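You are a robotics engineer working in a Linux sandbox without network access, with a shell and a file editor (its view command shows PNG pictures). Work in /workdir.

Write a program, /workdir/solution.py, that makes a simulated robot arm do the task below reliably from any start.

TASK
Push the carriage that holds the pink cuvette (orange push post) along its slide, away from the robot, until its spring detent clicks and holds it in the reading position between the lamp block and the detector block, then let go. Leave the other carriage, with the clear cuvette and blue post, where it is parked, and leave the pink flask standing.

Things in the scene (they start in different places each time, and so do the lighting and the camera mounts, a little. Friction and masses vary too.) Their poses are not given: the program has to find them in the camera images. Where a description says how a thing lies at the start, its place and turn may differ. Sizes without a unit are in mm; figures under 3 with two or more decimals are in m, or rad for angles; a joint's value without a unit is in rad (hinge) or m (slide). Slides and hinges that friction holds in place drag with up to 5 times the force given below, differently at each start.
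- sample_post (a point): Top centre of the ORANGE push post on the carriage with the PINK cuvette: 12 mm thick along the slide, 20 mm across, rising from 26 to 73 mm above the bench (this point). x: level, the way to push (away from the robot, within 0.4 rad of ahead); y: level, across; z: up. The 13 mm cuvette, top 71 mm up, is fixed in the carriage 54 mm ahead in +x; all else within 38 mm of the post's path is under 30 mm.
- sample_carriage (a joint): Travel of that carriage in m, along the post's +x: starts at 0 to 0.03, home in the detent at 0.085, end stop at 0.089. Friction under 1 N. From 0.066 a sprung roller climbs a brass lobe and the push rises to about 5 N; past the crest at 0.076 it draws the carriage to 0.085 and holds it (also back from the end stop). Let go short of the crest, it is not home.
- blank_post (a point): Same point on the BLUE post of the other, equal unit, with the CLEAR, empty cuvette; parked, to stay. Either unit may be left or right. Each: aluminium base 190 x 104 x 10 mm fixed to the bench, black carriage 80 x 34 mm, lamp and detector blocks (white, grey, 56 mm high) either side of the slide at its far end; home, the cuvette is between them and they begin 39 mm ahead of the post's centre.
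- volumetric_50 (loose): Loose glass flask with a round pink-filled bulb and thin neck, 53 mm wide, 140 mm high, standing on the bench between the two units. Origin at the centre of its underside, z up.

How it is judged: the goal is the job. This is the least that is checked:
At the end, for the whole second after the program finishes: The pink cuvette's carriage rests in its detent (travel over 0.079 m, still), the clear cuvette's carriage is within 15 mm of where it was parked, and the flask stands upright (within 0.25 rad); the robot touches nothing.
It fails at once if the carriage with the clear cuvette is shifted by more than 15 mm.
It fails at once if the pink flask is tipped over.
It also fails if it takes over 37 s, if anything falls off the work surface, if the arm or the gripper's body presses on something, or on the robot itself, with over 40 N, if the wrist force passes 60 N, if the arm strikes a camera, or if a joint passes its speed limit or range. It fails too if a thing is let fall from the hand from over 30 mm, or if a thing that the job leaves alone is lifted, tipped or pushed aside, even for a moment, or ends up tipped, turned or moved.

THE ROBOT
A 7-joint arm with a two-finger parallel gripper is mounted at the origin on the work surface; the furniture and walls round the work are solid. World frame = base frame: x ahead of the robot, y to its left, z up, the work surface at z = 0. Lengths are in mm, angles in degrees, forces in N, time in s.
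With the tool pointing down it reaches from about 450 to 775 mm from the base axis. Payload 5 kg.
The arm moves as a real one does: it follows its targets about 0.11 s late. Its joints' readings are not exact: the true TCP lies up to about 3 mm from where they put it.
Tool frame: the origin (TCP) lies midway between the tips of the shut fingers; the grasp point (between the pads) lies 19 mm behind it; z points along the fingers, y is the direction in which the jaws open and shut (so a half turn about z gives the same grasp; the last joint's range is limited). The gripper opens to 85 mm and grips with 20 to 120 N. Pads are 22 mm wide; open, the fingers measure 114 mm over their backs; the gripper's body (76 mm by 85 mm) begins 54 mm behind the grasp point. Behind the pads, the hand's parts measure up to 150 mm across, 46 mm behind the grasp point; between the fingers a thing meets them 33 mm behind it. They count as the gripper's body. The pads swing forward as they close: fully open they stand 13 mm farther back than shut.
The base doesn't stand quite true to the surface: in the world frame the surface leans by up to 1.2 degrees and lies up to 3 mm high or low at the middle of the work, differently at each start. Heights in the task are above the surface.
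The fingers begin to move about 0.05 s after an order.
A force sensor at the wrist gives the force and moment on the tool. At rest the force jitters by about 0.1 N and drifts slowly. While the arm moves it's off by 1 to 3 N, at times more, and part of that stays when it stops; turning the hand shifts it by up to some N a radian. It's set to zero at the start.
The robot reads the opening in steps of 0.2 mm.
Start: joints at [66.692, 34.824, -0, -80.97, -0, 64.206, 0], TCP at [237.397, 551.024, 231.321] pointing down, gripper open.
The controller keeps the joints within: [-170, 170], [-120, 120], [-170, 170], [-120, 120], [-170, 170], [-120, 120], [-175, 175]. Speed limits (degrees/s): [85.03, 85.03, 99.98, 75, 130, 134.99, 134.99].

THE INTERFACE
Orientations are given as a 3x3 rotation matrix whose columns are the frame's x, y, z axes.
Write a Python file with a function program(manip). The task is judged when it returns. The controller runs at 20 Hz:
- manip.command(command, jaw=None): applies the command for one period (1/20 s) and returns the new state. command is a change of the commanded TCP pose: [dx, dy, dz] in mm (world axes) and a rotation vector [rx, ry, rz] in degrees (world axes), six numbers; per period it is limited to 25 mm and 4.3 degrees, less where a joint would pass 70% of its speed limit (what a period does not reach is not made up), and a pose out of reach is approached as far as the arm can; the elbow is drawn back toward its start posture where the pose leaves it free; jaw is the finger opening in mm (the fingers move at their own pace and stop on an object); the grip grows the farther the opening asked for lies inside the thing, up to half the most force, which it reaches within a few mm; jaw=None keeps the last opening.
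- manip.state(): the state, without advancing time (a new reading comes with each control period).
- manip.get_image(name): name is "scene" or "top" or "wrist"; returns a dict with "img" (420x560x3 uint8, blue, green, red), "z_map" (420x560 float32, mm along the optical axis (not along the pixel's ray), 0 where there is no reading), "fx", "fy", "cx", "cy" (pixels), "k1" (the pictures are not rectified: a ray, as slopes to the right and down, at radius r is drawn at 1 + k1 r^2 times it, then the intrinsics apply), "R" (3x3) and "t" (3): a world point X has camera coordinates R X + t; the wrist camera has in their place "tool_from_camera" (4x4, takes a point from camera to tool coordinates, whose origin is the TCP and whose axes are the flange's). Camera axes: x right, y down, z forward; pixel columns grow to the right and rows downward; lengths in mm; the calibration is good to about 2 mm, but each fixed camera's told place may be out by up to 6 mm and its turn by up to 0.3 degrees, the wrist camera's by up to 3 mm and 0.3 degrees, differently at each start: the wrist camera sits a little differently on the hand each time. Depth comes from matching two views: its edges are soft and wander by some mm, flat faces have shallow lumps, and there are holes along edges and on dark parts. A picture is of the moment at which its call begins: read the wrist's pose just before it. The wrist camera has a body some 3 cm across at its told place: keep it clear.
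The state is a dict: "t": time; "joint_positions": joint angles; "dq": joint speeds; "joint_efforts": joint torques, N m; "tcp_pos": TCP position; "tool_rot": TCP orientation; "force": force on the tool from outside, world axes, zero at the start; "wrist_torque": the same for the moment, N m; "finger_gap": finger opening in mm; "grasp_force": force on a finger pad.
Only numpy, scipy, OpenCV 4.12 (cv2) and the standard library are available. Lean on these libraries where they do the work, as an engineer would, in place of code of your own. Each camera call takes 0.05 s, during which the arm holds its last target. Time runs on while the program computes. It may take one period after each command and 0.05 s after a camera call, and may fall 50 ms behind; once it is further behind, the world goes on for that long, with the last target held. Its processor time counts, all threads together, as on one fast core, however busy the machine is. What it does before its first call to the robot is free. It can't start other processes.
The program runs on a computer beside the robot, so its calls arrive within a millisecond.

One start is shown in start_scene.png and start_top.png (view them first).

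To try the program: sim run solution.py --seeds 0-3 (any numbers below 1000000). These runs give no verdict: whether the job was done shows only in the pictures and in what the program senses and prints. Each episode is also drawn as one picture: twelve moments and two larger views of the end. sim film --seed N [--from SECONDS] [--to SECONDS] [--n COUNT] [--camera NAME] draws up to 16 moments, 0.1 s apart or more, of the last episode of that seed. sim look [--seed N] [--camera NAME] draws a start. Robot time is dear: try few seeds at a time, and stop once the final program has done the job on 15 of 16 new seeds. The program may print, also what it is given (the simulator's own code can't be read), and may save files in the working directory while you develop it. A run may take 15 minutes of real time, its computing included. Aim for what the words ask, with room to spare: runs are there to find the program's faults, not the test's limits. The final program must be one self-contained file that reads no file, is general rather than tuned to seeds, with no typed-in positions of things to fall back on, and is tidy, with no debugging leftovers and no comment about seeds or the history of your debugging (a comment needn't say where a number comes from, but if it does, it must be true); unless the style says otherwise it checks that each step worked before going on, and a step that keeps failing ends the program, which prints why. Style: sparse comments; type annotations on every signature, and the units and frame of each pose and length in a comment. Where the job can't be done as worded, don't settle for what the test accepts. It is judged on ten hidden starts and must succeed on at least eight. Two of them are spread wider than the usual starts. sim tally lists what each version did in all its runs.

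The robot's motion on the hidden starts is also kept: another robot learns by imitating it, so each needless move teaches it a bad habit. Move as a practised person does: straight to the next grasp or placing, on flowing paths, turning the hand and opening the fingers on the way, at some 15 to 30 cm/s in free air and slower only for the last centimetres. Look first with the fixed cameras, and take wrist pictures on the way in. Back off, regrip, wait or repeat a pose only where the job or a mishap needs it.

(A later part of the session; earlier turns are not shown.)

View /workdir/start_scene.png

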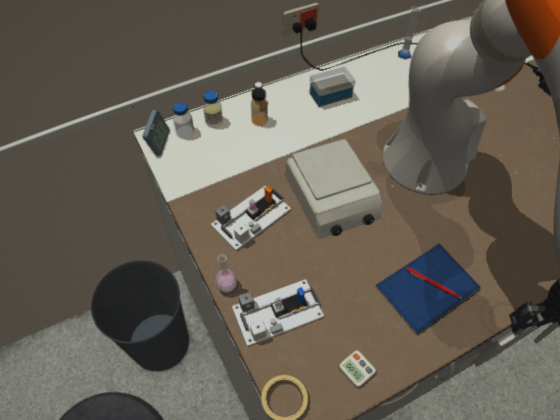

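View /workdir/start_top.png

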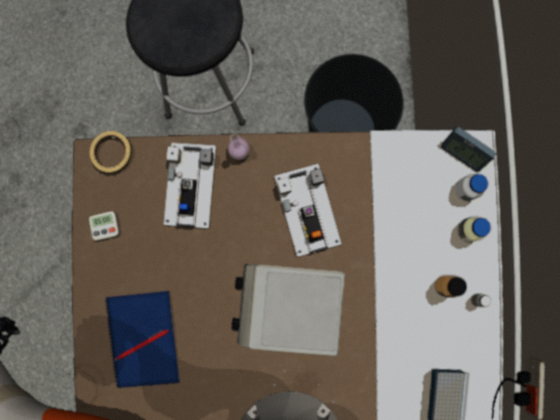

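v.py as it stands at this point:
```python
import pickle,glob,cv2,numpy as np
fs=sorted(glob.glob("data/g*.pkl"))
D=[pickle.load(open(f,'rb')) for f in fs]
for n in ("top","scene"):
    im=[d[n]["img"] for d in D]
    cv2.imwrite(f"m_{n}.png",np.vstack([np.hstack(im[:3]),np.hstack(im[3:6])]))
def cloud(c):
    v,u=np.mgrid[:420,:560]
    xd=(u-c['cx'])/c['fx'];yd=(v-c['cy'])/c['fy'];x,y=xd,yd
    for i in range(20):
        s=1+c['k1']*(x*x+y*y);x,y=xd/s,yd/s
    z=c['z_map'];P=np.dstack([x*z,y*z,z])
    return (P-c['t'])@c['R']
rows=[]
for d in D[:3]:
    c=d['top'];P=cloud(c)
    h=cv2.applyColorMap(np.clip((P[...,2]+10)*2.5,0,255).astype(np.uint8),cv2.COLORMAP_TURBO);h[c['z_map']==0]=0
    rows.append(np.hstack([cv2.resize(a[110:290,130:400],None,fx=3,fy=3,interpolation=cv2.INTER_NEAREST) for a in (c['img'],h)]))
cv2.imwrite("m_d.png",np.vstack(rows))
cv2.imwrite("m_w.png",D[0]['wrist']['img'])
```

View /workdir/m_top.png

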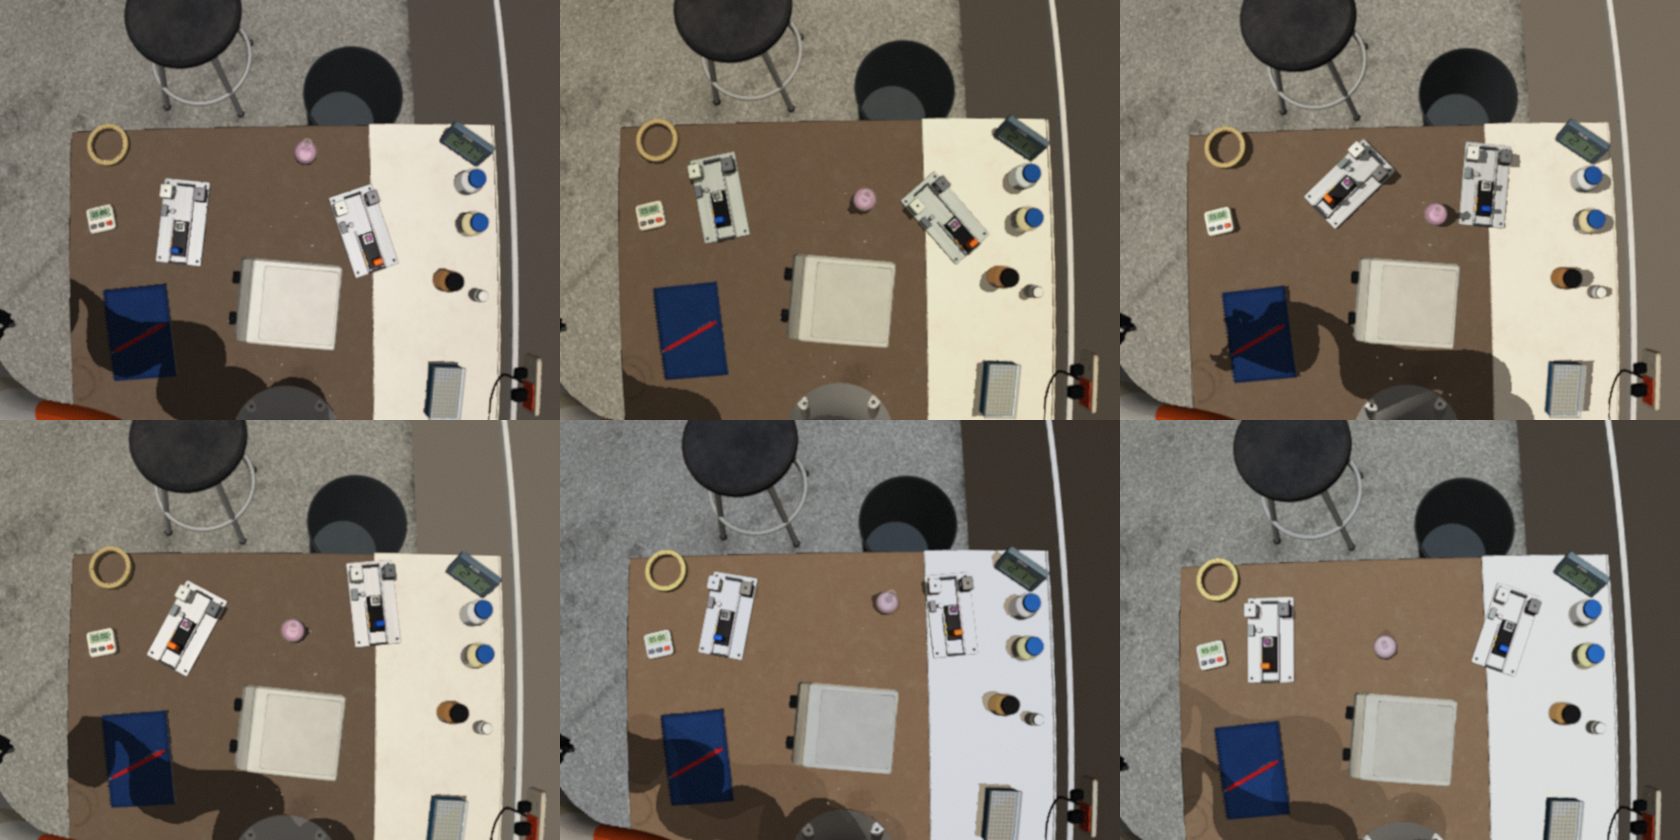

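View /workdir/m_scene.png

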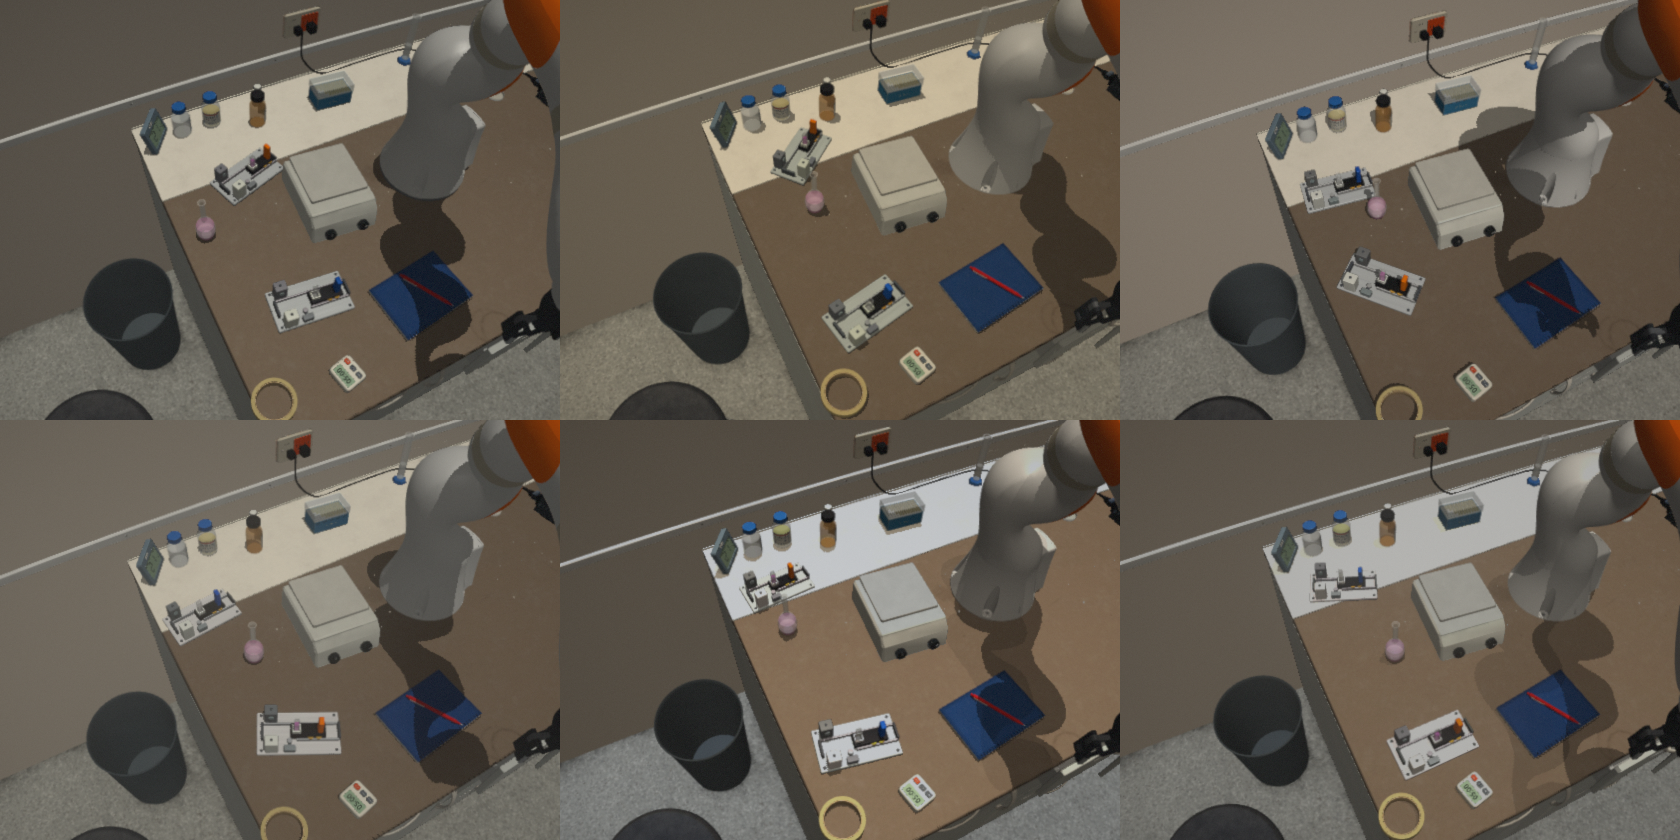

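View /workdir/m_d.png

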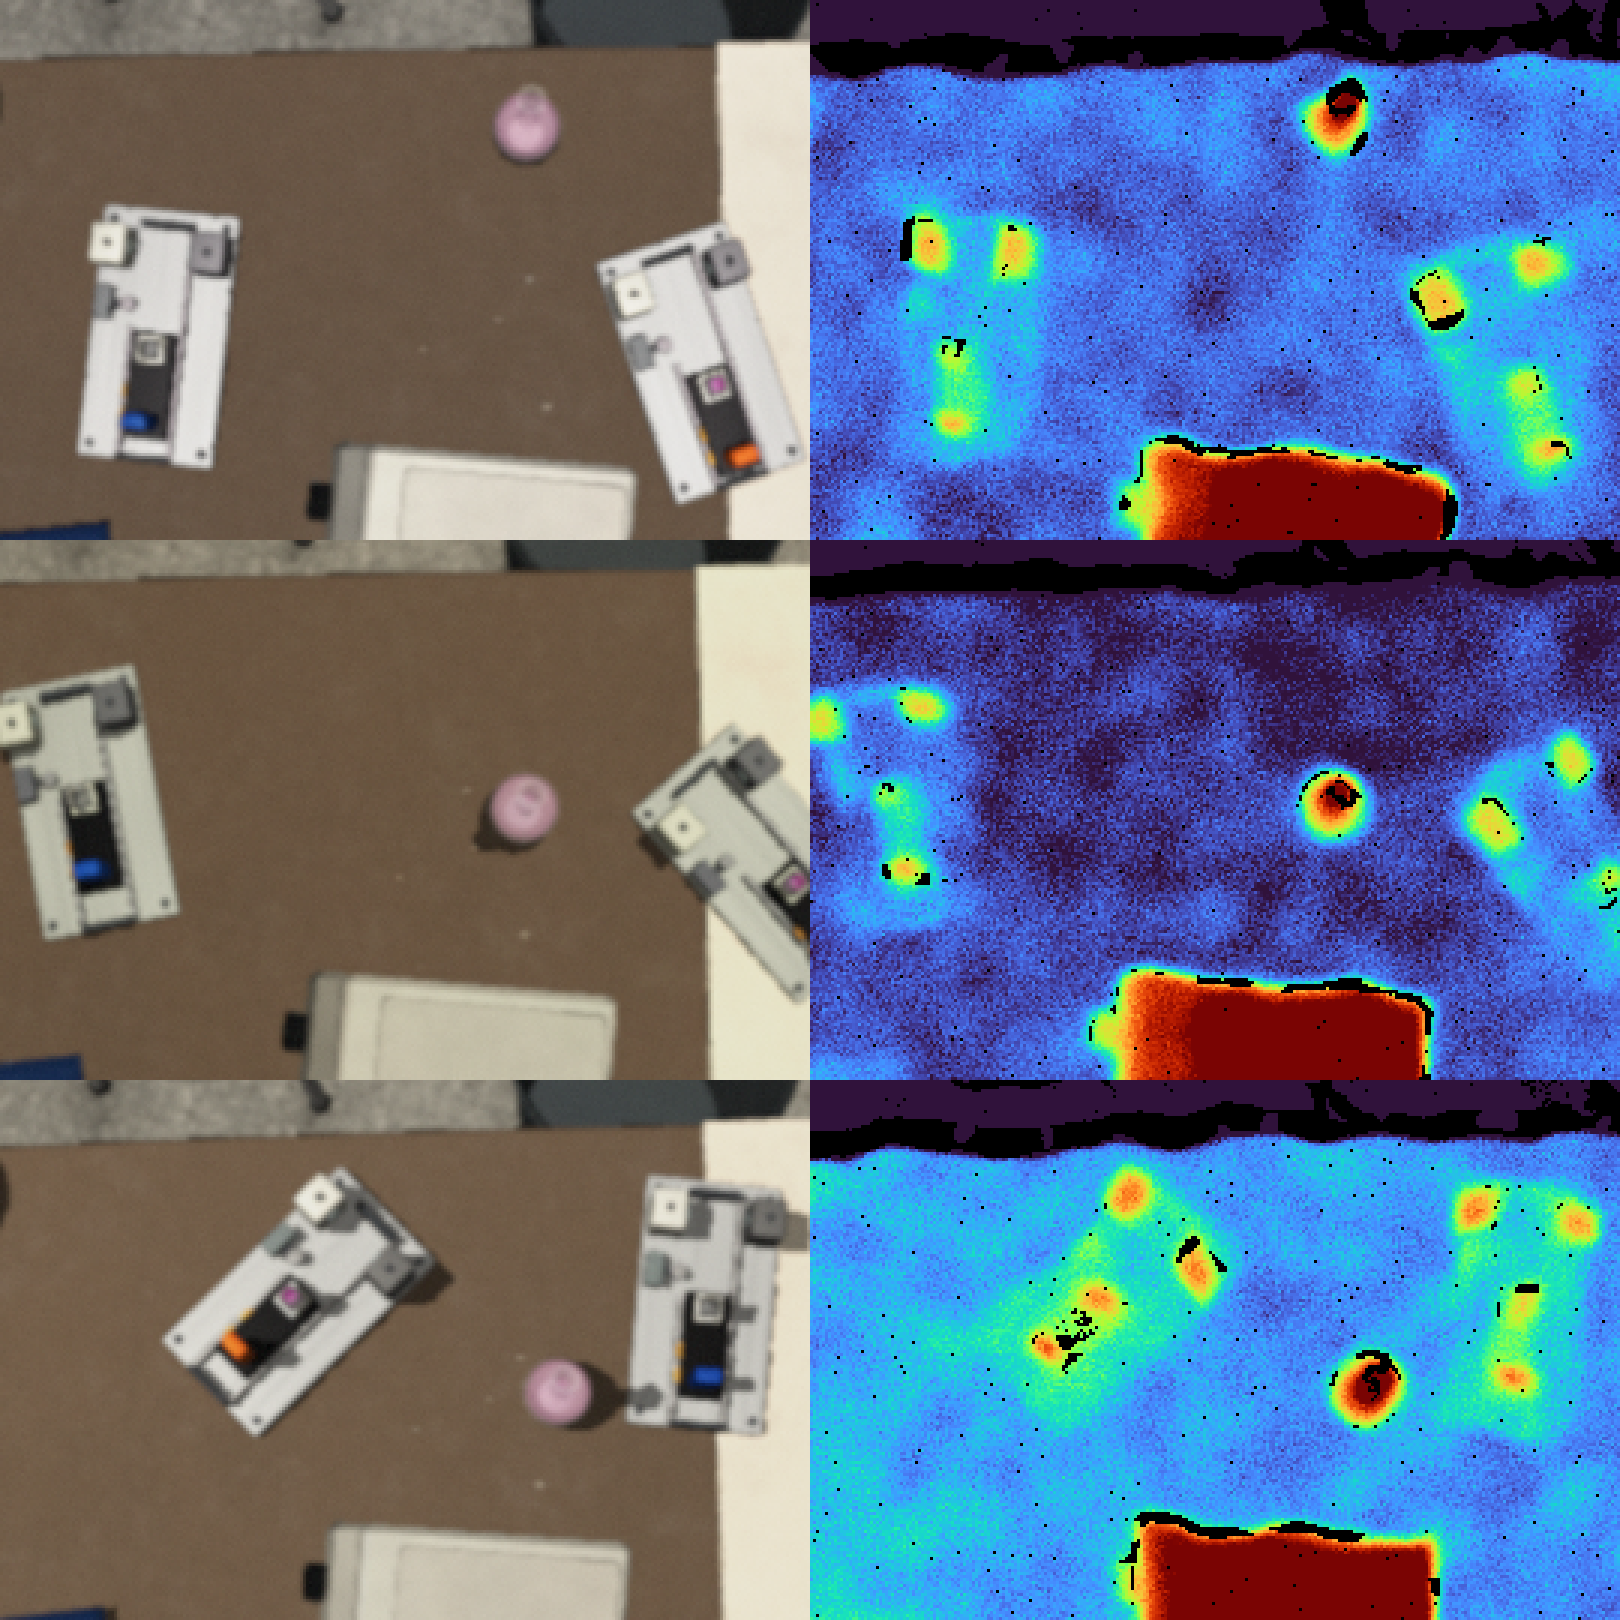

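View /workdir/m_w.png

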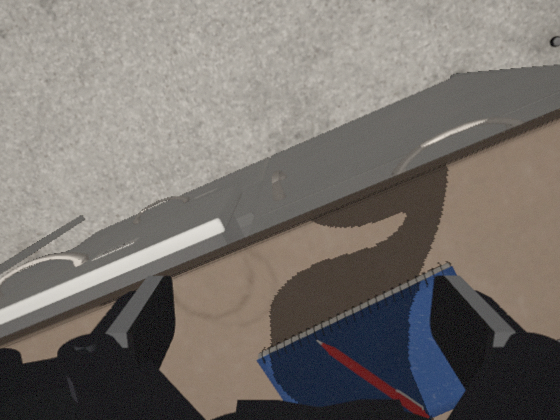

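```bash
cd /workdir; cat > v2.py <<'E'
from v import *
def rays(c,uv):
    uv=np.asarray(uv,float).reshape(-1,1,2)
    K=np.array([[c['fx'],0,c['cx']],[0,c['fy'],c['cy']],[0,0,1]])
    p=cv2.undistortPoints(uv,K,np.array([c['k1'],0,0,0]))[:,0]
    return np.c_[p,np.ones(len(p))]@c['R'],-c['R'].T@c['t']
for i,d in enumerate(D):
  for n in ('top','scene'):
    c=d[n];P=cloud(c);hsv=cv2.cvtColor(c['img'],cv2.COLOR_BGR2HSV)
    print('--',i,n, 'maxz hot', np.median(P[(abs(P[...,0]-280)<40)&(abs(P[...,1]+40)<40)&(c['z_map']>0)][:,2]))
    for nm,m in (('or',cv2.inRange(hsv,(5,170,90),(20,255,255))),('pk',cv2.inRange(hsv,(140,50,60),(172,255,255)))):
        k,l,st,ce=cv2.connectedComponentsWithStats(m)
        for j in range(1,k):
            if st[j,4]<3: continue
            r,o=rays(c,ce[j]);p=o+r[0]*(70-o[2])/r[0,2]
            mm=(l==j)&(c['z_map']>0)
            if np.hypot(*p[:2])<300 or p[0]<250: continue
            print(nm,st[j,4],p.round()[:2],np.hypot(*p[:2]).round(),np.median(hsv[l==j],0),np.median(P[mm][:,2]).round() if mm.any() else None)
E
python3 v2.py
```

```text
-- 0 top maxz hot 106.09252962085495
or 5 [486. 373.] 612.0 [  5. 178. 188.] 19.0
or 57 [ 395. -206.] 445.0 [ 10. 207. 205.] 47.0
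pk 199 [632. -56.] 635.0 [168.  55. 174.] 47.0
pk 6 [654. -59.] 657.0 [171.   51.5 149.5] 107.0
pk 24 [ 445. -188.] 484.0 [158.   83.5 162. ] 47.0
-- 0 scene maxz hot 106.14367566572759
or 42 [ 405. -189.] 447.0 [ 12.5 219.5 104.5] 41.0
or 5 [508. 402.] 648.0 [  6. 178. 166.] 23.0
pk 19 [ 458. -167.] 487.0 [161.  64.  98.] 49.0
pk 177 [646. -38.] 647.0 [169.  54. 143.] 62.0
pk 3 [648.   3.] 648.0 [171.  65.  74.] 24.0
pk 4 [659.   2.] 659.0 [171.   62.   74.5] 24.0
-- 1 top maxz hot 109.27051954133937
or 8 [484. 386.] 619.0 [  5.5 174.5 192. ] 13.0
or 5 [ 428. -249.] 495.0 [ 16. 173. 128.] 20.0
or 57 [ 422. -284.] 509.0 [ 11. 215. 188.] 47.0
pk 6 [526. -59.] 530.0 [171.   58.5 176.5] None
pk 29 [ 464. -248.] 526.0 [163.  78. 138.] 40.0
pk 16 [261. 270.] 376.0 [157. 126.  70.] 16.0
pk 8 [257. 291.] 389.0 [164.   86.5  76.5] 14.0
-- 1 scene maxz hot 106.89084788254497
or 69 [ 441. -269.] 517.0 [ 13. 228. 100.] 35.0
or 3 [509. 284.] 583.0 [ 18. 174. 112.] 15.0
or 3 [524. 287.] 598.0 [ 18. 174. 123.] 18.0
or 5 [513. 409.] 656.0 [  7. 184. 164.] 17.0
pk 24 [ 482. -234.] 535.0 [168.5  68.  104. ] 38.0
pk 8 [295. 286.] 411.0 [163.5 109.5  68.5] 15.0
pk 4 [284. 295.] 410.0 [166.  128.5  88. ] 21.0
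pk 4 [275. 311.] 415.0 [164. 123.  87.] 19.0
-- 2 top maxz hot 117.37283871748453
or 58 [543. 155.] 565.0 [ 11.5 208.5 208. ] 61.0
or 4 [493. 380.] 622.0 [  6.  177.5 214.5] 31.0
pk 25 [579. 115.] 590.0 [159.  88. 143.] 62.0
pk 162 [500. -76.] 506.0 [170.   58.  177.5] 66.0
pk 18 [510. -79.] 517.0 [168.   55.5 183.5] 114.0
-- 2 scene maxz hot 97.12208976423048
or 79 [545. 172.] 571.0 [ 13. 235. 132.] 43.0
or 3 [566. 192.] 597.0 [ 19. 174. 151.] 12.0
or 5 [504. 411.] 650.0 [  6. 187. 150.] 18.0
pk 99 [509. -55.] 512.0 [171.  55. 145.] 44.0
pk 36 [581. 135.] 597.0 [162.  65. 128.] 38.0
-- 3 top maxz hot 123.49763852358568
or 65 [496. 243.] 552.0 [ 11. 207. 195.] 63.0
or 7 [493. 381.] 623.0 [  6. 186. 207.] 38.0
pk 27 [543. 217.] 584.0 [161.  77. 155.] 62.0
pk 164 [526. -14.] 526.0 [170.  55. 179.] 58.0
pk 11 [537. -14.] 538.0 [170.  57. 191.] 116.0
pk 13 [271. 270.] 383.0 [160. 107.  79.] 37.0
pk 5 [261. 269.] 375.0 [166. 159.  74.] 34.0
-- 3 scene maxz hot 111.33374714188298
or 65 [489. 250.] 549.0 [ 12. 186. 139.] 54.0
pk 65 [526.  -7.] 526.0 [171.  52. 142.] 61.0
pk 4 [526.  15.] 527.0 [170.  50. 153.] 53.0
pk 3 [273. 285.] 395.0 [165. 123.  87.] 26.0
pk 25 [537. 225.] 582.0 [161.  64. 127.] 54.0
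-- 4 top maxz hot 111.27564072698877
or 51 [ 509. -257.] 570.0 [ 13. 204. 186.] 51.0
or 5 [487. 377.] 616.0 [  6. 178. 204.] 36.0
pk 30 [ 560. -252.] 614.0 [152.5  79.5 119.5] 40.0
pk 14 [263. 261.] 370.0 [162. 145.  83.] 23.0
pk 4 [267. 268.] 379.0 [167.5 120.5  85.5] 19.0
-- 4 scene maxz hot 109.35714101391477
or 17 [ 519. -258.] 580.0 [ 14. 230. 188.] 49.0
pk 21 [ 576. -236.] 623.0 [161.  60. 100.] 36.0
pk 12 [ 591. -109.] 601.0 [168.   52.  124.5] 73.0
pk 7 [ 611. -100.] 620.0 [169.  50. 141.] 48.0
pk 4 [577. -89.] 583.0 [169.   51.  137.5] 45.0
pk 3 [292. 278.] 404.0 [152.  91.  76.] 21.0
pk 3 [280. 285.] 400.0 [169. 145. 116.] 18.0
-- 5 top maxz hot 103.4561092257942
or 5 [484. 380.] 616.0 [  6. 175. 214.] 9.0
or 55 [468. 279.] 545.0 [ 14. 204. 185.] 45.0
pk 27 [520. 276.] 589.0 [153.  82. 130.] 38.0
-- 5 scene maxz hot 119.21081374709465
or 42 [470. 280.] 547.0 [ 14. 205. 168.] 68.0
or 7 [501. 402.] 642.0 [  7. 173. 178.] 25.0
pk 9 [505.  17.] 506.0 [167.  51. 122.] 83.0
pk 4 [270. 293.] 398.0 [166.5 134.   98.5] 28.0
pk 4 [263. 304.] 402.0 [161.  120.5  86.5] 27.0
pk 30 [527. 283.] 599.0 [160.  71. 110.] 58.0
```

```bash
cd /workdir; mkdir -p ex; cat > explore.py <<'E'
import pickle,os,cv2,numpy as np
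from scipy.spatial.transform import Rotation as Ro
def onplane(c,uv,z):
    K=np.array([[c['fx'],0,c['cx']],[0,c['fy'],c['cy']],[0,0,1]])
    p=cv2.undistortPoints(np.asarray(uv,float).reshape(-1,1,2),K,np.array([c['k1'],0,0,0]))[:,0]
    r=np.c_[p,np.ones(len(p))]@c['R'];o=-c['R'].T@c['t']
    return o+r*((z-o[2])/r[:,2:])
def program(m):
    c=m.get_image('top');hsv=cv2.cvtColor(c['img'],cv2.COLOR_BGR2HSV)
    def bl(lo,hi,a,z):
        k,l,st,ce=cv2.connectedComponentsWithStats(cv2.inRange(hsv,lo,hi))
        return [onplane(c,ce[j],z)[0] for j in range(1,k) if a<=st[j,4]<150]
    p,q=min(((p,q) for p in bl((7,170,90),(20,255,255),25,65) for q in bl((140,50,60),(172,255,255),10,55)),key=lambda x:abs(np.linalg.norm((x[0]-x[1])[:2])-54))
    h=np.arctan2(*(q-p)[1::-1]);u=np.array([np.cos(h),np.sin(h),0])
    log=[];pics=[]
    s=m.state();cur=s['tcp_pos'].copy();yaw=np.arctan2(s['tool_rot'][1,0],s['tool_rot'][0,0])
    def go(t,y):
        nonlocal cur,yaw
        s=m.command([*(t-cur),0,0,np.degrees(y-yaw)],0);cur=t.copy();yaw=y;log.append((cur,s));return s
    def pic():
        s=m.state();w=m.get_image('wrist');pics.append((s,w));return s,w
    def line(t,v):
        a=cur.copy();n=int(np.linalg.norm(t-a)/v*20)+1
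        for i in range(1,n+1):
            f=i/n;go(a+(t-a)*f*f*(3-2*f),yaw)
        for i in range(4):go(cur,yaw)
    g=p-35*u;g[2]=190
    a=np.array([np.hypot(*cur[:2]),np.arctan2(cur[1],cur[0]),cur[2],yaw]);b=np.array([np.hypot(*g[:2]),np.arctan2(g[1],g[0]),g[2],h])
    for i in range(1,91):
        f=i/90;x=a+(b-a)*f*f*(3-2*f);go(np.array([x[0]*np.cos(x[1]),x[0]*np.sin(x[1]),x[2]]),x[3])
    for i in range(5):go(cur,yaw)
    pic();g[2]=130;line(g,100);s,w=pic()
    T=np.eye(4);T[:3,:3]=s['tool_rot'];T[:3,3]=s['tcp_pos'];T=np.linalg.inv(T@w['tool_from_camera']);w=dict(w,R=T[:3,:3],t=T[:3,3])
    hsv=cv2.cvtColor(w['img'],cv2.COLOR_BGR2HSV);k,l,st,ce=cv2.connectedComponentsWithStats(cv2.inRange(hsv,(7,170,60),(20,255,255)))
    j=1+st[1:,4].argmax();p2=onplane(w,ce[j],66)[0];print(p,p2,np.degrees(h))
    g=p2-32*u;g[2]=90;line(g,100);pic();g[2]=53;line(g,60);pic()
    for i in range(130):
        s=go(cur+u*1.0,yaw)
        if i%20==19:pic()
        if s['force']@u<-14:break
    line(cur-8*u,50);pic();line(cur+[0,0,40],100);pic();line(cur+[0,0,40],100);pic()
    pickle.dump(dict(log=log,pics=pics,u=u,p=p2,top=c),open(f"ex/e{len(os.listdir('ex'))}.pkl",'wb'))
E
sim run explore.py --seeds 0; sim run explore.py --seeds 2; ls pics
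cat > v3.py <<'E'
import pickle,sys,cv2,numpy as np
for k in (0,1):
    d=pickle.load(open(f'ex/e{k}.pkl','rb'))
    ims=[w['img'] for s,w in d['pics']]
    ims+= [ims[0]*0]*(15-len(ims))
    cv2.imwrite(f'w{k}.png',np.vstack([np.hstack(ims[i:i+3]) for i in range(0,15,3)]))
    u=d['u'];v=np.cross([0,0,1],u)
    for c,s in d['log'][120:]:
        if c[2]<54: print(round(s['t'],2),((c-d['p'])@u).round(1),((s['tcp_pos']-d['p'])@u).round(1),np.array([s['force']@u,s['force']@v,s['force'][2]]).round(1),s['joint_positions'][3].round(1),s['finger_gap'])
E
python3 v3.py
```

```text
seed 0: ran (14.55 s)
  peaks (forces smoothed over 0.04 s; joint_speed as a share of its limit): {'wrist_N': 27.79, 'joint_speed': 0.14}
  printed:
    [496.1259499  243.58083203  65.        ] [493.9465586  240.10547925  66.        ] -26.788362179590653
seed 0 drawn, picture: /workdir/pics/film_7_0.png
1 run
seed 2: ran (15.0 s)
  peaks (forces smoothed over 0.04 s; joint_speed as a share of its limit): {'wrist_N': 25.35, 'joint_speed': 0.14}
  printed:
    [543.88138605 156.00921318  65.        ] [540.64638832 150.54546506  66.        ] -47.10245981889126
seed 2 drawn, picture: /workdir/pics/film_8_2.png
1 run
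film_7_0.png
film_8_2.png
7.05 -32.0 -32.0 [ 2.4 -1.7 -0.3] -99.4 0.0
7.1 -32.0 -32.0 [ 2.2 -1.1 -0.4] -99.4 0.0
7.15 -32.0 -32.0 [ 2.2 -1.1 -0.2] -99.4 0.0
7.2 -32.0 -32.0 [ 2.1 -1.2 -0.4] -99.4 0.0
7.25 -32.0 -32.0 [ 2.2 -1.2 -0.4] -99.4 0.0
7.3 -32.0 -32.0 [ 2.4 -1.2 -0.1] -99.4 0.0
7.4 -31.0 -32.0 [ 2.  -1.3  0.1] -99.4 0.0
7.45 -30.0 -31.6 [ 2.  -1.2 -0.1] -99.4 0.0
7.5 -29.0 -30.9 [ 2.2 -1.2 -0. ] -99.3 0.0
7.55 -28.0 -30.0 [ 2.4 -1.  -0.1] -99.2 0.0
7.6 -27.0 -29.0 [ 2.3 -1.1 -0.3] -99.1 0.0
7.65 -26.0 -28.0 [ 2.2 -1.4 -0.2] -99.0 0.0
7.7 -25.0 -27.0 [ 2.2 -1.1 -0.3] -98.9 0.0
7.75 -24.0 -26.0 [ 2.  -1.2 -0.1] -98.8 0.0
7.8 -23.0 -25.0 [ 2.2 -0.9 -0. ] -98.7 0.0
7.85 -22.0 -24.1 [ 2.4 -1.2  0.1] -98.6 0.0
7.9 -21.0 -23.0 [ 2.1 -1.   0.2] -98.5 0.0
7.95 -20.0 -22.0 [ 2.1 -1.3  0. ] -98.4 0.0
8.0 -19.0 -21.0 [ 2.  -1.5  0. ] -98.3 0.0
8.05 -18.0 -20.1 [ 2.1 -1.1 -0.3] -98.2 0.0
8.1 -17.0 -19.0 [ 2.3 -1.1  0.2] -98.0 0.0
8.15 -16.0 -18.0 [ 1.2 -1.5  0.1] -97.9 0.0
8.2 -15.0 -17.1 [ 0.9 -1.5  0.6] -97.8 0.0
8.25 -14.0 -16.1 [ 1.2 -2.   0.6] -97.7 0.0
8.3 -13.0 -15.1 [ 1.3 -1.9  0.5] -97.6 0.0
8.35 -12.0 -14.1 [ 1.  -2.5  0.8] -97.5 0.0
8.45 -11.0 -12.5 [ 0.9 -2.1  0.4] -97.3 0.0
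8.5 -10.0 -11.9 [ 0.9 -2.   0.5] -97.3 0.0
8.55 -9.0 -11.1 [ 1.  -2.2  0.3] -97.2 0.0
8.6 -8.0 -10.1 [ 1.2 -2.5  0. ] -97.1 0.0
8.65 -7.0 -9.1 [ 1.3 -3.  -0.1] -97.0 0.0
8.7 -6.0 -8.1 [ 1.1 -2.8  0.3] -96.8 0.0
8.75 -5.0 -7.1 [ 1.3 -2.2  0. ] -96.7 0.0
8.8 -4.0 -6.2 [ 1.2 -2.3 -0.2] -96.6 0.0
8.85 -3.0 -5.2 [ 0.8 -2.4 -0.3] -96.5 0.0
8.9 -2.0 -4.2 [ 1.1 -2.6 -0.3] -96.4 0.0
8.95 -1.0 -3.1 [ 0.7 -3.  -0.3] -96.3 0.0
9.0 -0.0 -2.2 [ 1.1 -2.9  0. ] -96.2 0.0
9.05 1.0 -1.2 [ 0.9 -3.  -0.3] -96.1 0.0
9.1 2.0 -0.2 [ 0.9 -2.8 -0.4] -95.9 0.0
9.15 3.0 0.8 [ 1.2 -2.4 -0.2] -95.8 0.0
9.2 4.0 1.8 [ 1.3 -2.7 -0.3] -95.7 0.0
9.25 5.0 2.9 [ 1.1 -2.5 -0.2] -95.6 0.0
9.3 6.0 3.8 [ 1.1 -2.6 -0.4] -95.5 0.0
9.35 7.0 4.9 [ 1.4 -2.3 -0.3] -95.4 0.0
9.4 8.0 5.9 [ 0.9 -2.6 -0.2] -95.3 0.0
9.5 9.0 7.5 [ 1.1 -2.5 -0.6] -95.1 0.0
9.55 10.0 8.1 [ 1.1 -2.6 -0.5] -95.0 0.0
9.6 11.0 8.9 [ 1.4 -2.6  0.1] -94.9 0.0
9.65 12.0 9.9 [ 1.4 -2.8 -0.3] -94.8 0.0
9.7 13.0 10.9 [ 1.2 -2.6 -0.5] -94.7 0.0
9.75 14.0 11.9 [ 1.2 -2.8 -0.4] -94.5 0.0
9.8 15.0 12.8 [ 1.1 -2.5 -0.3] -94.4 0.0
9.85 16.0 13.8 [ 1.2 -2.5 -0. ] -94.3 0.0
9.9 17.0 14.9 [ 0.8 -2.5 -0.4] -94.2 0.0
9.95 18.0 15.8 [ 1.  -2.5 -0.2] -94.1 0.0
10.0 19.0 16.8 [ 1.  -2.5 -0.5] -94.0 0.0
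10.05 20.0 17.9 [ 0.7 -2.3 -0.4] -93.8 0.0
10.1 21.0 18.9 [ 1.2 -2.2 -0.2] -93.7 0.0
10.15 22.0 19.8 [ 1.  -1.9 -0.5] -93.6 0.0
10.2 23.0 20.8 [-2.7 -2.8  1.6] -93.5 0.0
10.25 24.0 21.4 [-9.2 -3.9  5.6] -93.4 0.0
10.3 25.0 22.4 [-3.5 -4.3  3.2] -93.2 0.0
10.35 26.0 23.6 [-1.1 -4.   1.7] -93.1 0.0
10.4 27.0 24.6 [-1. -3.  1.] -93.0 0.0
10.45 28.0 25.7 [-0.7 -3.  -0.2] -92.9 0.0
10.55 29.0 27.4 [ 0.6 -2.8 -0.2] -92.7 0.0
10.6 30.0 28.0 [-0.  -3.5 -0.3] -92.6 0.0
10.65 31.0 28.8 [ 0.8 -3.1  0.1] -92.5 0.0
10.7 32.0 29.8 [ 0.7 -3.1 -0. ] -92.4 0.0
10.75 33.0 30.8 [ 1.  -2.6 -0.2] -92.3 0.0
10.8 34.0 31.8 [ 0.7 -3.   0.2] -92.1 0.0
10.85 35.0 32.9 [ 1.4 -1.9 -0.7] -92.0 0.0
10.9 36.0 33.9 [ 1.9 -1.7  0.1] -91.9 0.0
10.95 37.0 34.9 [ 2.3 -1.3 -0.5] -91.7 0.0
11.0 38.0 36.0 [ 2.3 -1.3 -0.4] -91.6 0.0
11.05 39.0 37.0 [ 2.6 -1.1 -0.1] -91.5 0.0
11.1 40.0 38.0 [ 2.3 -1.8 -0.3] -91.4 0.0
11.15 41.0 38.9 [-2.3 -2.2  1.6] -91.2 0.0
11.2 42.0 39.6 [-2.5 -2.1  3.4] -91.1 0.0
11.25 43.0 40.6 [-1.7 -2.3  2.9] -91.0 0.0
11.3 44.0 41.7 [-1.6 -2.3  1.8] -90.9 0.0
11.35 45.0 42.7 [-1.3 -2.3  1.2] -90.7 0.0
11.4 46.0 43.2 [-15.3  -2.9  12.3] -90.6 0.0
11.45 44.8 43.4 [-23.2  -3.8  18.5] -90.5 0.0
11.5 42.0 43.3 [-17.9  -3.8  15. ] -90.5 0.0
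11.55 39.3 42.7 [-0.4 -2.3  2. ] -90.7 0.0
11.6 38.0 41.6 [ 2.3 -1.6  0.2] -90.9 0.0
11.65 38.0 39.8 [ 1.7 -1.4  0.4] -91.1 0.0
11.7 38.0 38.7 [ 1.8 -1.6  0.1] -91.3 0.0
11.75 38.0 38.2 [ 2.4 -1.6 -0. ] -91.3 0.0
11.8 38.0 38.1 [ 2.4 -1.3  0. ] -91.3 0.0
7.05 -32.0 -32.0 [-0.7 -0.5 -0.6] -96.3 0.0
7.1 -32.0 -32.0 [-0.4 -0.7 -0.5] -96.3 0.0
7.15 -32.0 -32.0 [-0.2 -0.3 -0.4] -96.3 0.0
7.2 -32.0 -32.0 [-0.5 -0.8 -0.1] -96.3 0.0
7.25 -32.0 -32.0 [-0.7 -0.9 -0. ] -96.3 0.0
7.3 -32.0 -32.0 [-0.6 -0.8  0.2] -96.3 0.0
7.4 -31.0 -32.0 [-1.  -0.9  0.2] -96.3 0.0
7.45 -30.0 -31.6 [-0.9 -0.8  0.2] -96.3 0.0
7.5 -29.0 -30.9 [-0.7 -0.7 -0. ] -96.2 0.0
7.55 -28.0 -30.0 [-0.4 -0.8  0.2] -96.1 0.0
7.6 -27.0 -29.0 [-0.4 -0.7  0.3] -96.1 0.0
7.65 -26.0 -28.0 [-0.4 -1.   0.1] -96.0 0.0
7.7 -25.0 -27.0 [-0.5 -0.7 -0.3] -95.9 0.0
7.75 -24.0 -26.0 [-0.4 -0.7 -0.4] -95.8 0.0
7.8 -23.0 -25.0 [-0.7 -0.8 -0. ] -95.7 0.0
7.85 -22.0 -24.0 [-0.5 -1.1 -0.2] -95.7 0.0
7.9 -21.0 -23.0 [-0.5 -1.2 -0.1] -95.6 0.0
7.95 -20.0 -22.1 [-0.5 -1.  -0. ] -95.5 0.0
8.0 -19.0 -21.0 [-0.3 -0.7  0.3] -95.4 0.0
8.05 -18.0 -20.0 [-0.5 -0.5  0.2] -95.3 0.0
8.1 -17.0 -19.0 [-0.2 -0.5  0.6] -95.3 0.0
8.15 -16.0 -18.1 [-1.7 -0.8  0.6] -95.2 0.0
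8.2 -15.0 -17.1 [-1.8 -0.7  0.5] -95.1 0.0
8.25 -14.0 -16.1 [-2.1 -0.6  0.2] -95.0 0.0
8.3 -13.0 -15.2 [-2.2 -0.6  0.1] -94.9 0.0
8.35 -12.0 -14.2 [-2.  -0.6 -0.1] -94.9 0.0
8.45 -11.0 -12.5 [-1.3 -0.4 -0.5] -94.7 0.0
8.5 -10.0 -11.9 [-1.6 -0.7 -0.5] -94.7 0.0
8.55 -9.0 -11.1 [-1.8 -0.5 -0.6] -94.6 0.0
8.6 -8.0 -10.1 [-1.6 -0.6 -0.9] -94.5 0.0
8.65 -7.0 -9.2 [-1.6 -0.8 -0.7] -94.4 0.0
8.7 -6.0 -8.2 [-1.7 -0.7 -0.9] -94.3 0.0
8.75 -5.0 -7.2 [-1.6 -0.5 -1.3] -94.3 0.0
8.8 -4.0 -6.2 [-1.5 -0.7 -0.9] -94.2 0.0
8.85 -3.0 -5.2 [-1.8 -0.8 -1. ] -94.1 0.0
8.9 -2.0 -4.2 [-1.8 -0.4 -1.2] -94.0 0.0
8.95 -1.0 -3.2 [-1.9 -0.7 -1.7] -93.9 0.0
9.0 0.0 -2.2 [-2.1 -0.8 -1.5] -93.8 0.0
9.05 1.0 -1.2 [-1.8 -0.8 -1.6] -93.7 0.0
9.1 2.0 -0.2 [-1.9 -0.7 -1.5] -93.7 0.0
9.15 3.0 0.8 [-1.4 -0.9 -1.9] -93.6 0.0
9.2 4.0 1.8 [-1.8 -0.6 -2.1] -93.5 0.0
9.25 5.0 2.8 [-1.8 -0.6 -1.8] -93.4 0.0
9.3 6.0 3.8 [-1.6 -0.8 -1.8] -93.3 0.0
9.35 7.0 4.8 [-1.8 -0.5 -1.3] -93.2 0.0
9.4 8.0 5.8 [-2.1 -0.7 -1.4] -93.1 0.0
9.5 9.0 7.5 [-1.7 -1.  -1.6] -93.0 0.0
9.55 10.0 8.1 [-2.  -1.  -1.6] -92.9 0.0
9.6 11.0 8.9 [-1.7 -1.2 -1.7] -92.8 0.0
9.65 12.0 9.8 [-1.5 -0.9 -1.3] -92.8 0.0
9.7 13.0 10.8 [-1.5 -0.9 -1.2] -92.7 0.0
9.75 14.0 11.8 [-1.7 -0.9 -1.6] -92.6 0.0
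9.8 15.0 12.8 [-1.8 -1.1 -1.6] -92.5 0.0
9.85 16.0 13.8 [-2.  -0.9 -1.7] -92.4 0.0
9.9 17.0 14.8 [-1.8 -1.1 -1.7] -92.3 0.0
9.95 18.0 15.8 [-1.8 -1.1 -1.7] -92.2 0.0
10.0 19.0 16.8 [-2.  -1.2 -1.2] -92.1 0.0
10.05 20.0 17.8 [-1.9 -1.  -1.3] -92.0 0.0
10.1 21.0 18.8 [-1.6 -1.  -1.7] -91.9 0.0
10.15 22.0 19.8 [-1.9 -1.2 -1.8] -91.8 0.0
10.2 23.0 20.8 [-1.8 -1.4 -1.7] -91.7 0.0
10.25 24.0 21.8 [-1.5 -1.5 -1.5] -91.6 -0.0
10.3 25.0 22.8 [-1.6 -1.  -1.8] -91.5 -0.0
10.35 26.0 23.8 [-1.9 -1.1 -1.8] -91.4 -0.0
10.4 27.0 24.8 [-2.  -1.3 -1.5] -91.4 -0.0
10.45 28.0 25.8 [-1.9 -1.2 -1.6] -91.3 -0.0
10.55 29.0 27.5 [-1.9 -1.  -1.6] -91.1 -0.0
10.6 30.0 28.1 [-2.1 -1.3 -1.5] -91.0 -0.0
10.65 31.0 28.8 [-5.8 -1.2  0.1] -91.0 -0.0
10.7 32.0 29.4 [-7.4 -1.   1.1] -90.9 -0.0
10.75 33.0 30.3 [-6.3 -2.1  1. ] -90.8 -0.0
10.8 34.0 31.5 [-4.3 -1.8  0.1] -90.7 -0.0
10.85 35.0 32.6 [-3.5 -1.6 -1. ] -90.6 -0.0
10.9 36.0 33.6 [-3.4 -1.5 -1.6] -90.5 -0.0
10.95 37.0 34.6 [-3.3 -2.  -1. ] -90.4 -0.0
11.0 38.0 35.7 [-2.6 -1.2 -2.3] -90.3 -0.0
11.05 39.0 36.7 [-3.2 -1.9 -1.2] -90.2 -0.0
11.1 40.0 37.7 [-2.5 -1.3 -1.6] -90.1 -0.0
11.15 41.0 38.7 [-2.4 -1.6 -1. ] -90.0 -0.0
11.2 42.0 39.8 [-1.9 -1.  -1.1] -89.9 -0.0
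11.25 43.0 40.8 [-1.7 -1.8 -0.5] -89.8 -0.0
11.3 44.0 41.8 [-1.4 -1.  -0.6] -89.7 -0.0
11.35 45.0 42.9 [-0.8 -1.3 -0.1] -89.6 -0.0
11.4 46.0 43.9 [-0.6 -1.  -0.1] -89.5 -0.0
11.45 47.0 44.9 [-0.6 -0.9  0.1] -89.3 -0.0
11.5 48.0 45.9 [-0.6 -0.9 -0.2] -89.2 0.0
11.6 49.0 47.2 [-7.8 -0.9  3. ] -89.1 0.0
11.65 50.0 47.7 [-4.3 -1.7  2.5] -89.0 -0.0
11.7 51.0 48.6 [-4.5 -1.2  2.3] -88.9 -0.0
11.75 52.0 49.6 [-4.3 -0.5  1. ] -88.8 -0.0
11.8 53.0 50.7 [-4.1 -1.1  1. ] -88.7 -0.0
11.85 54.0 51.2 [-17.5  -1.5   9.2] -88.6 0.0
11.9 52.8 51.4 [-24.8  -2.5  14.6] -88.5 0.0
11.95 50.0 51.2 [-19.8  -2.5  12.2] -88.5 0.0
12.0 47.3 50.7 [-2.6 -1.3  2. ] -88.7 -0.0
12.05 46.0 49.5 [ 0.3 -0.7  0.1] -88.9 0.0
12.1 46.0 47.8 [-1.1 -0.6 -0.3] -89.0 0.0
12.15 46.0 46.7 [-1.1 -0.4 -0.3] -89.2 0.0
12.2 46.0 46.2 [-0.5 -0.6 -0.1] -89.2 0.0
12.25 46.0 46.1 [-0.3 -0.5 -0.1] -89.2 0.0
```

View /workdir/w0.png

View /workdir/pics/film_8_2.png

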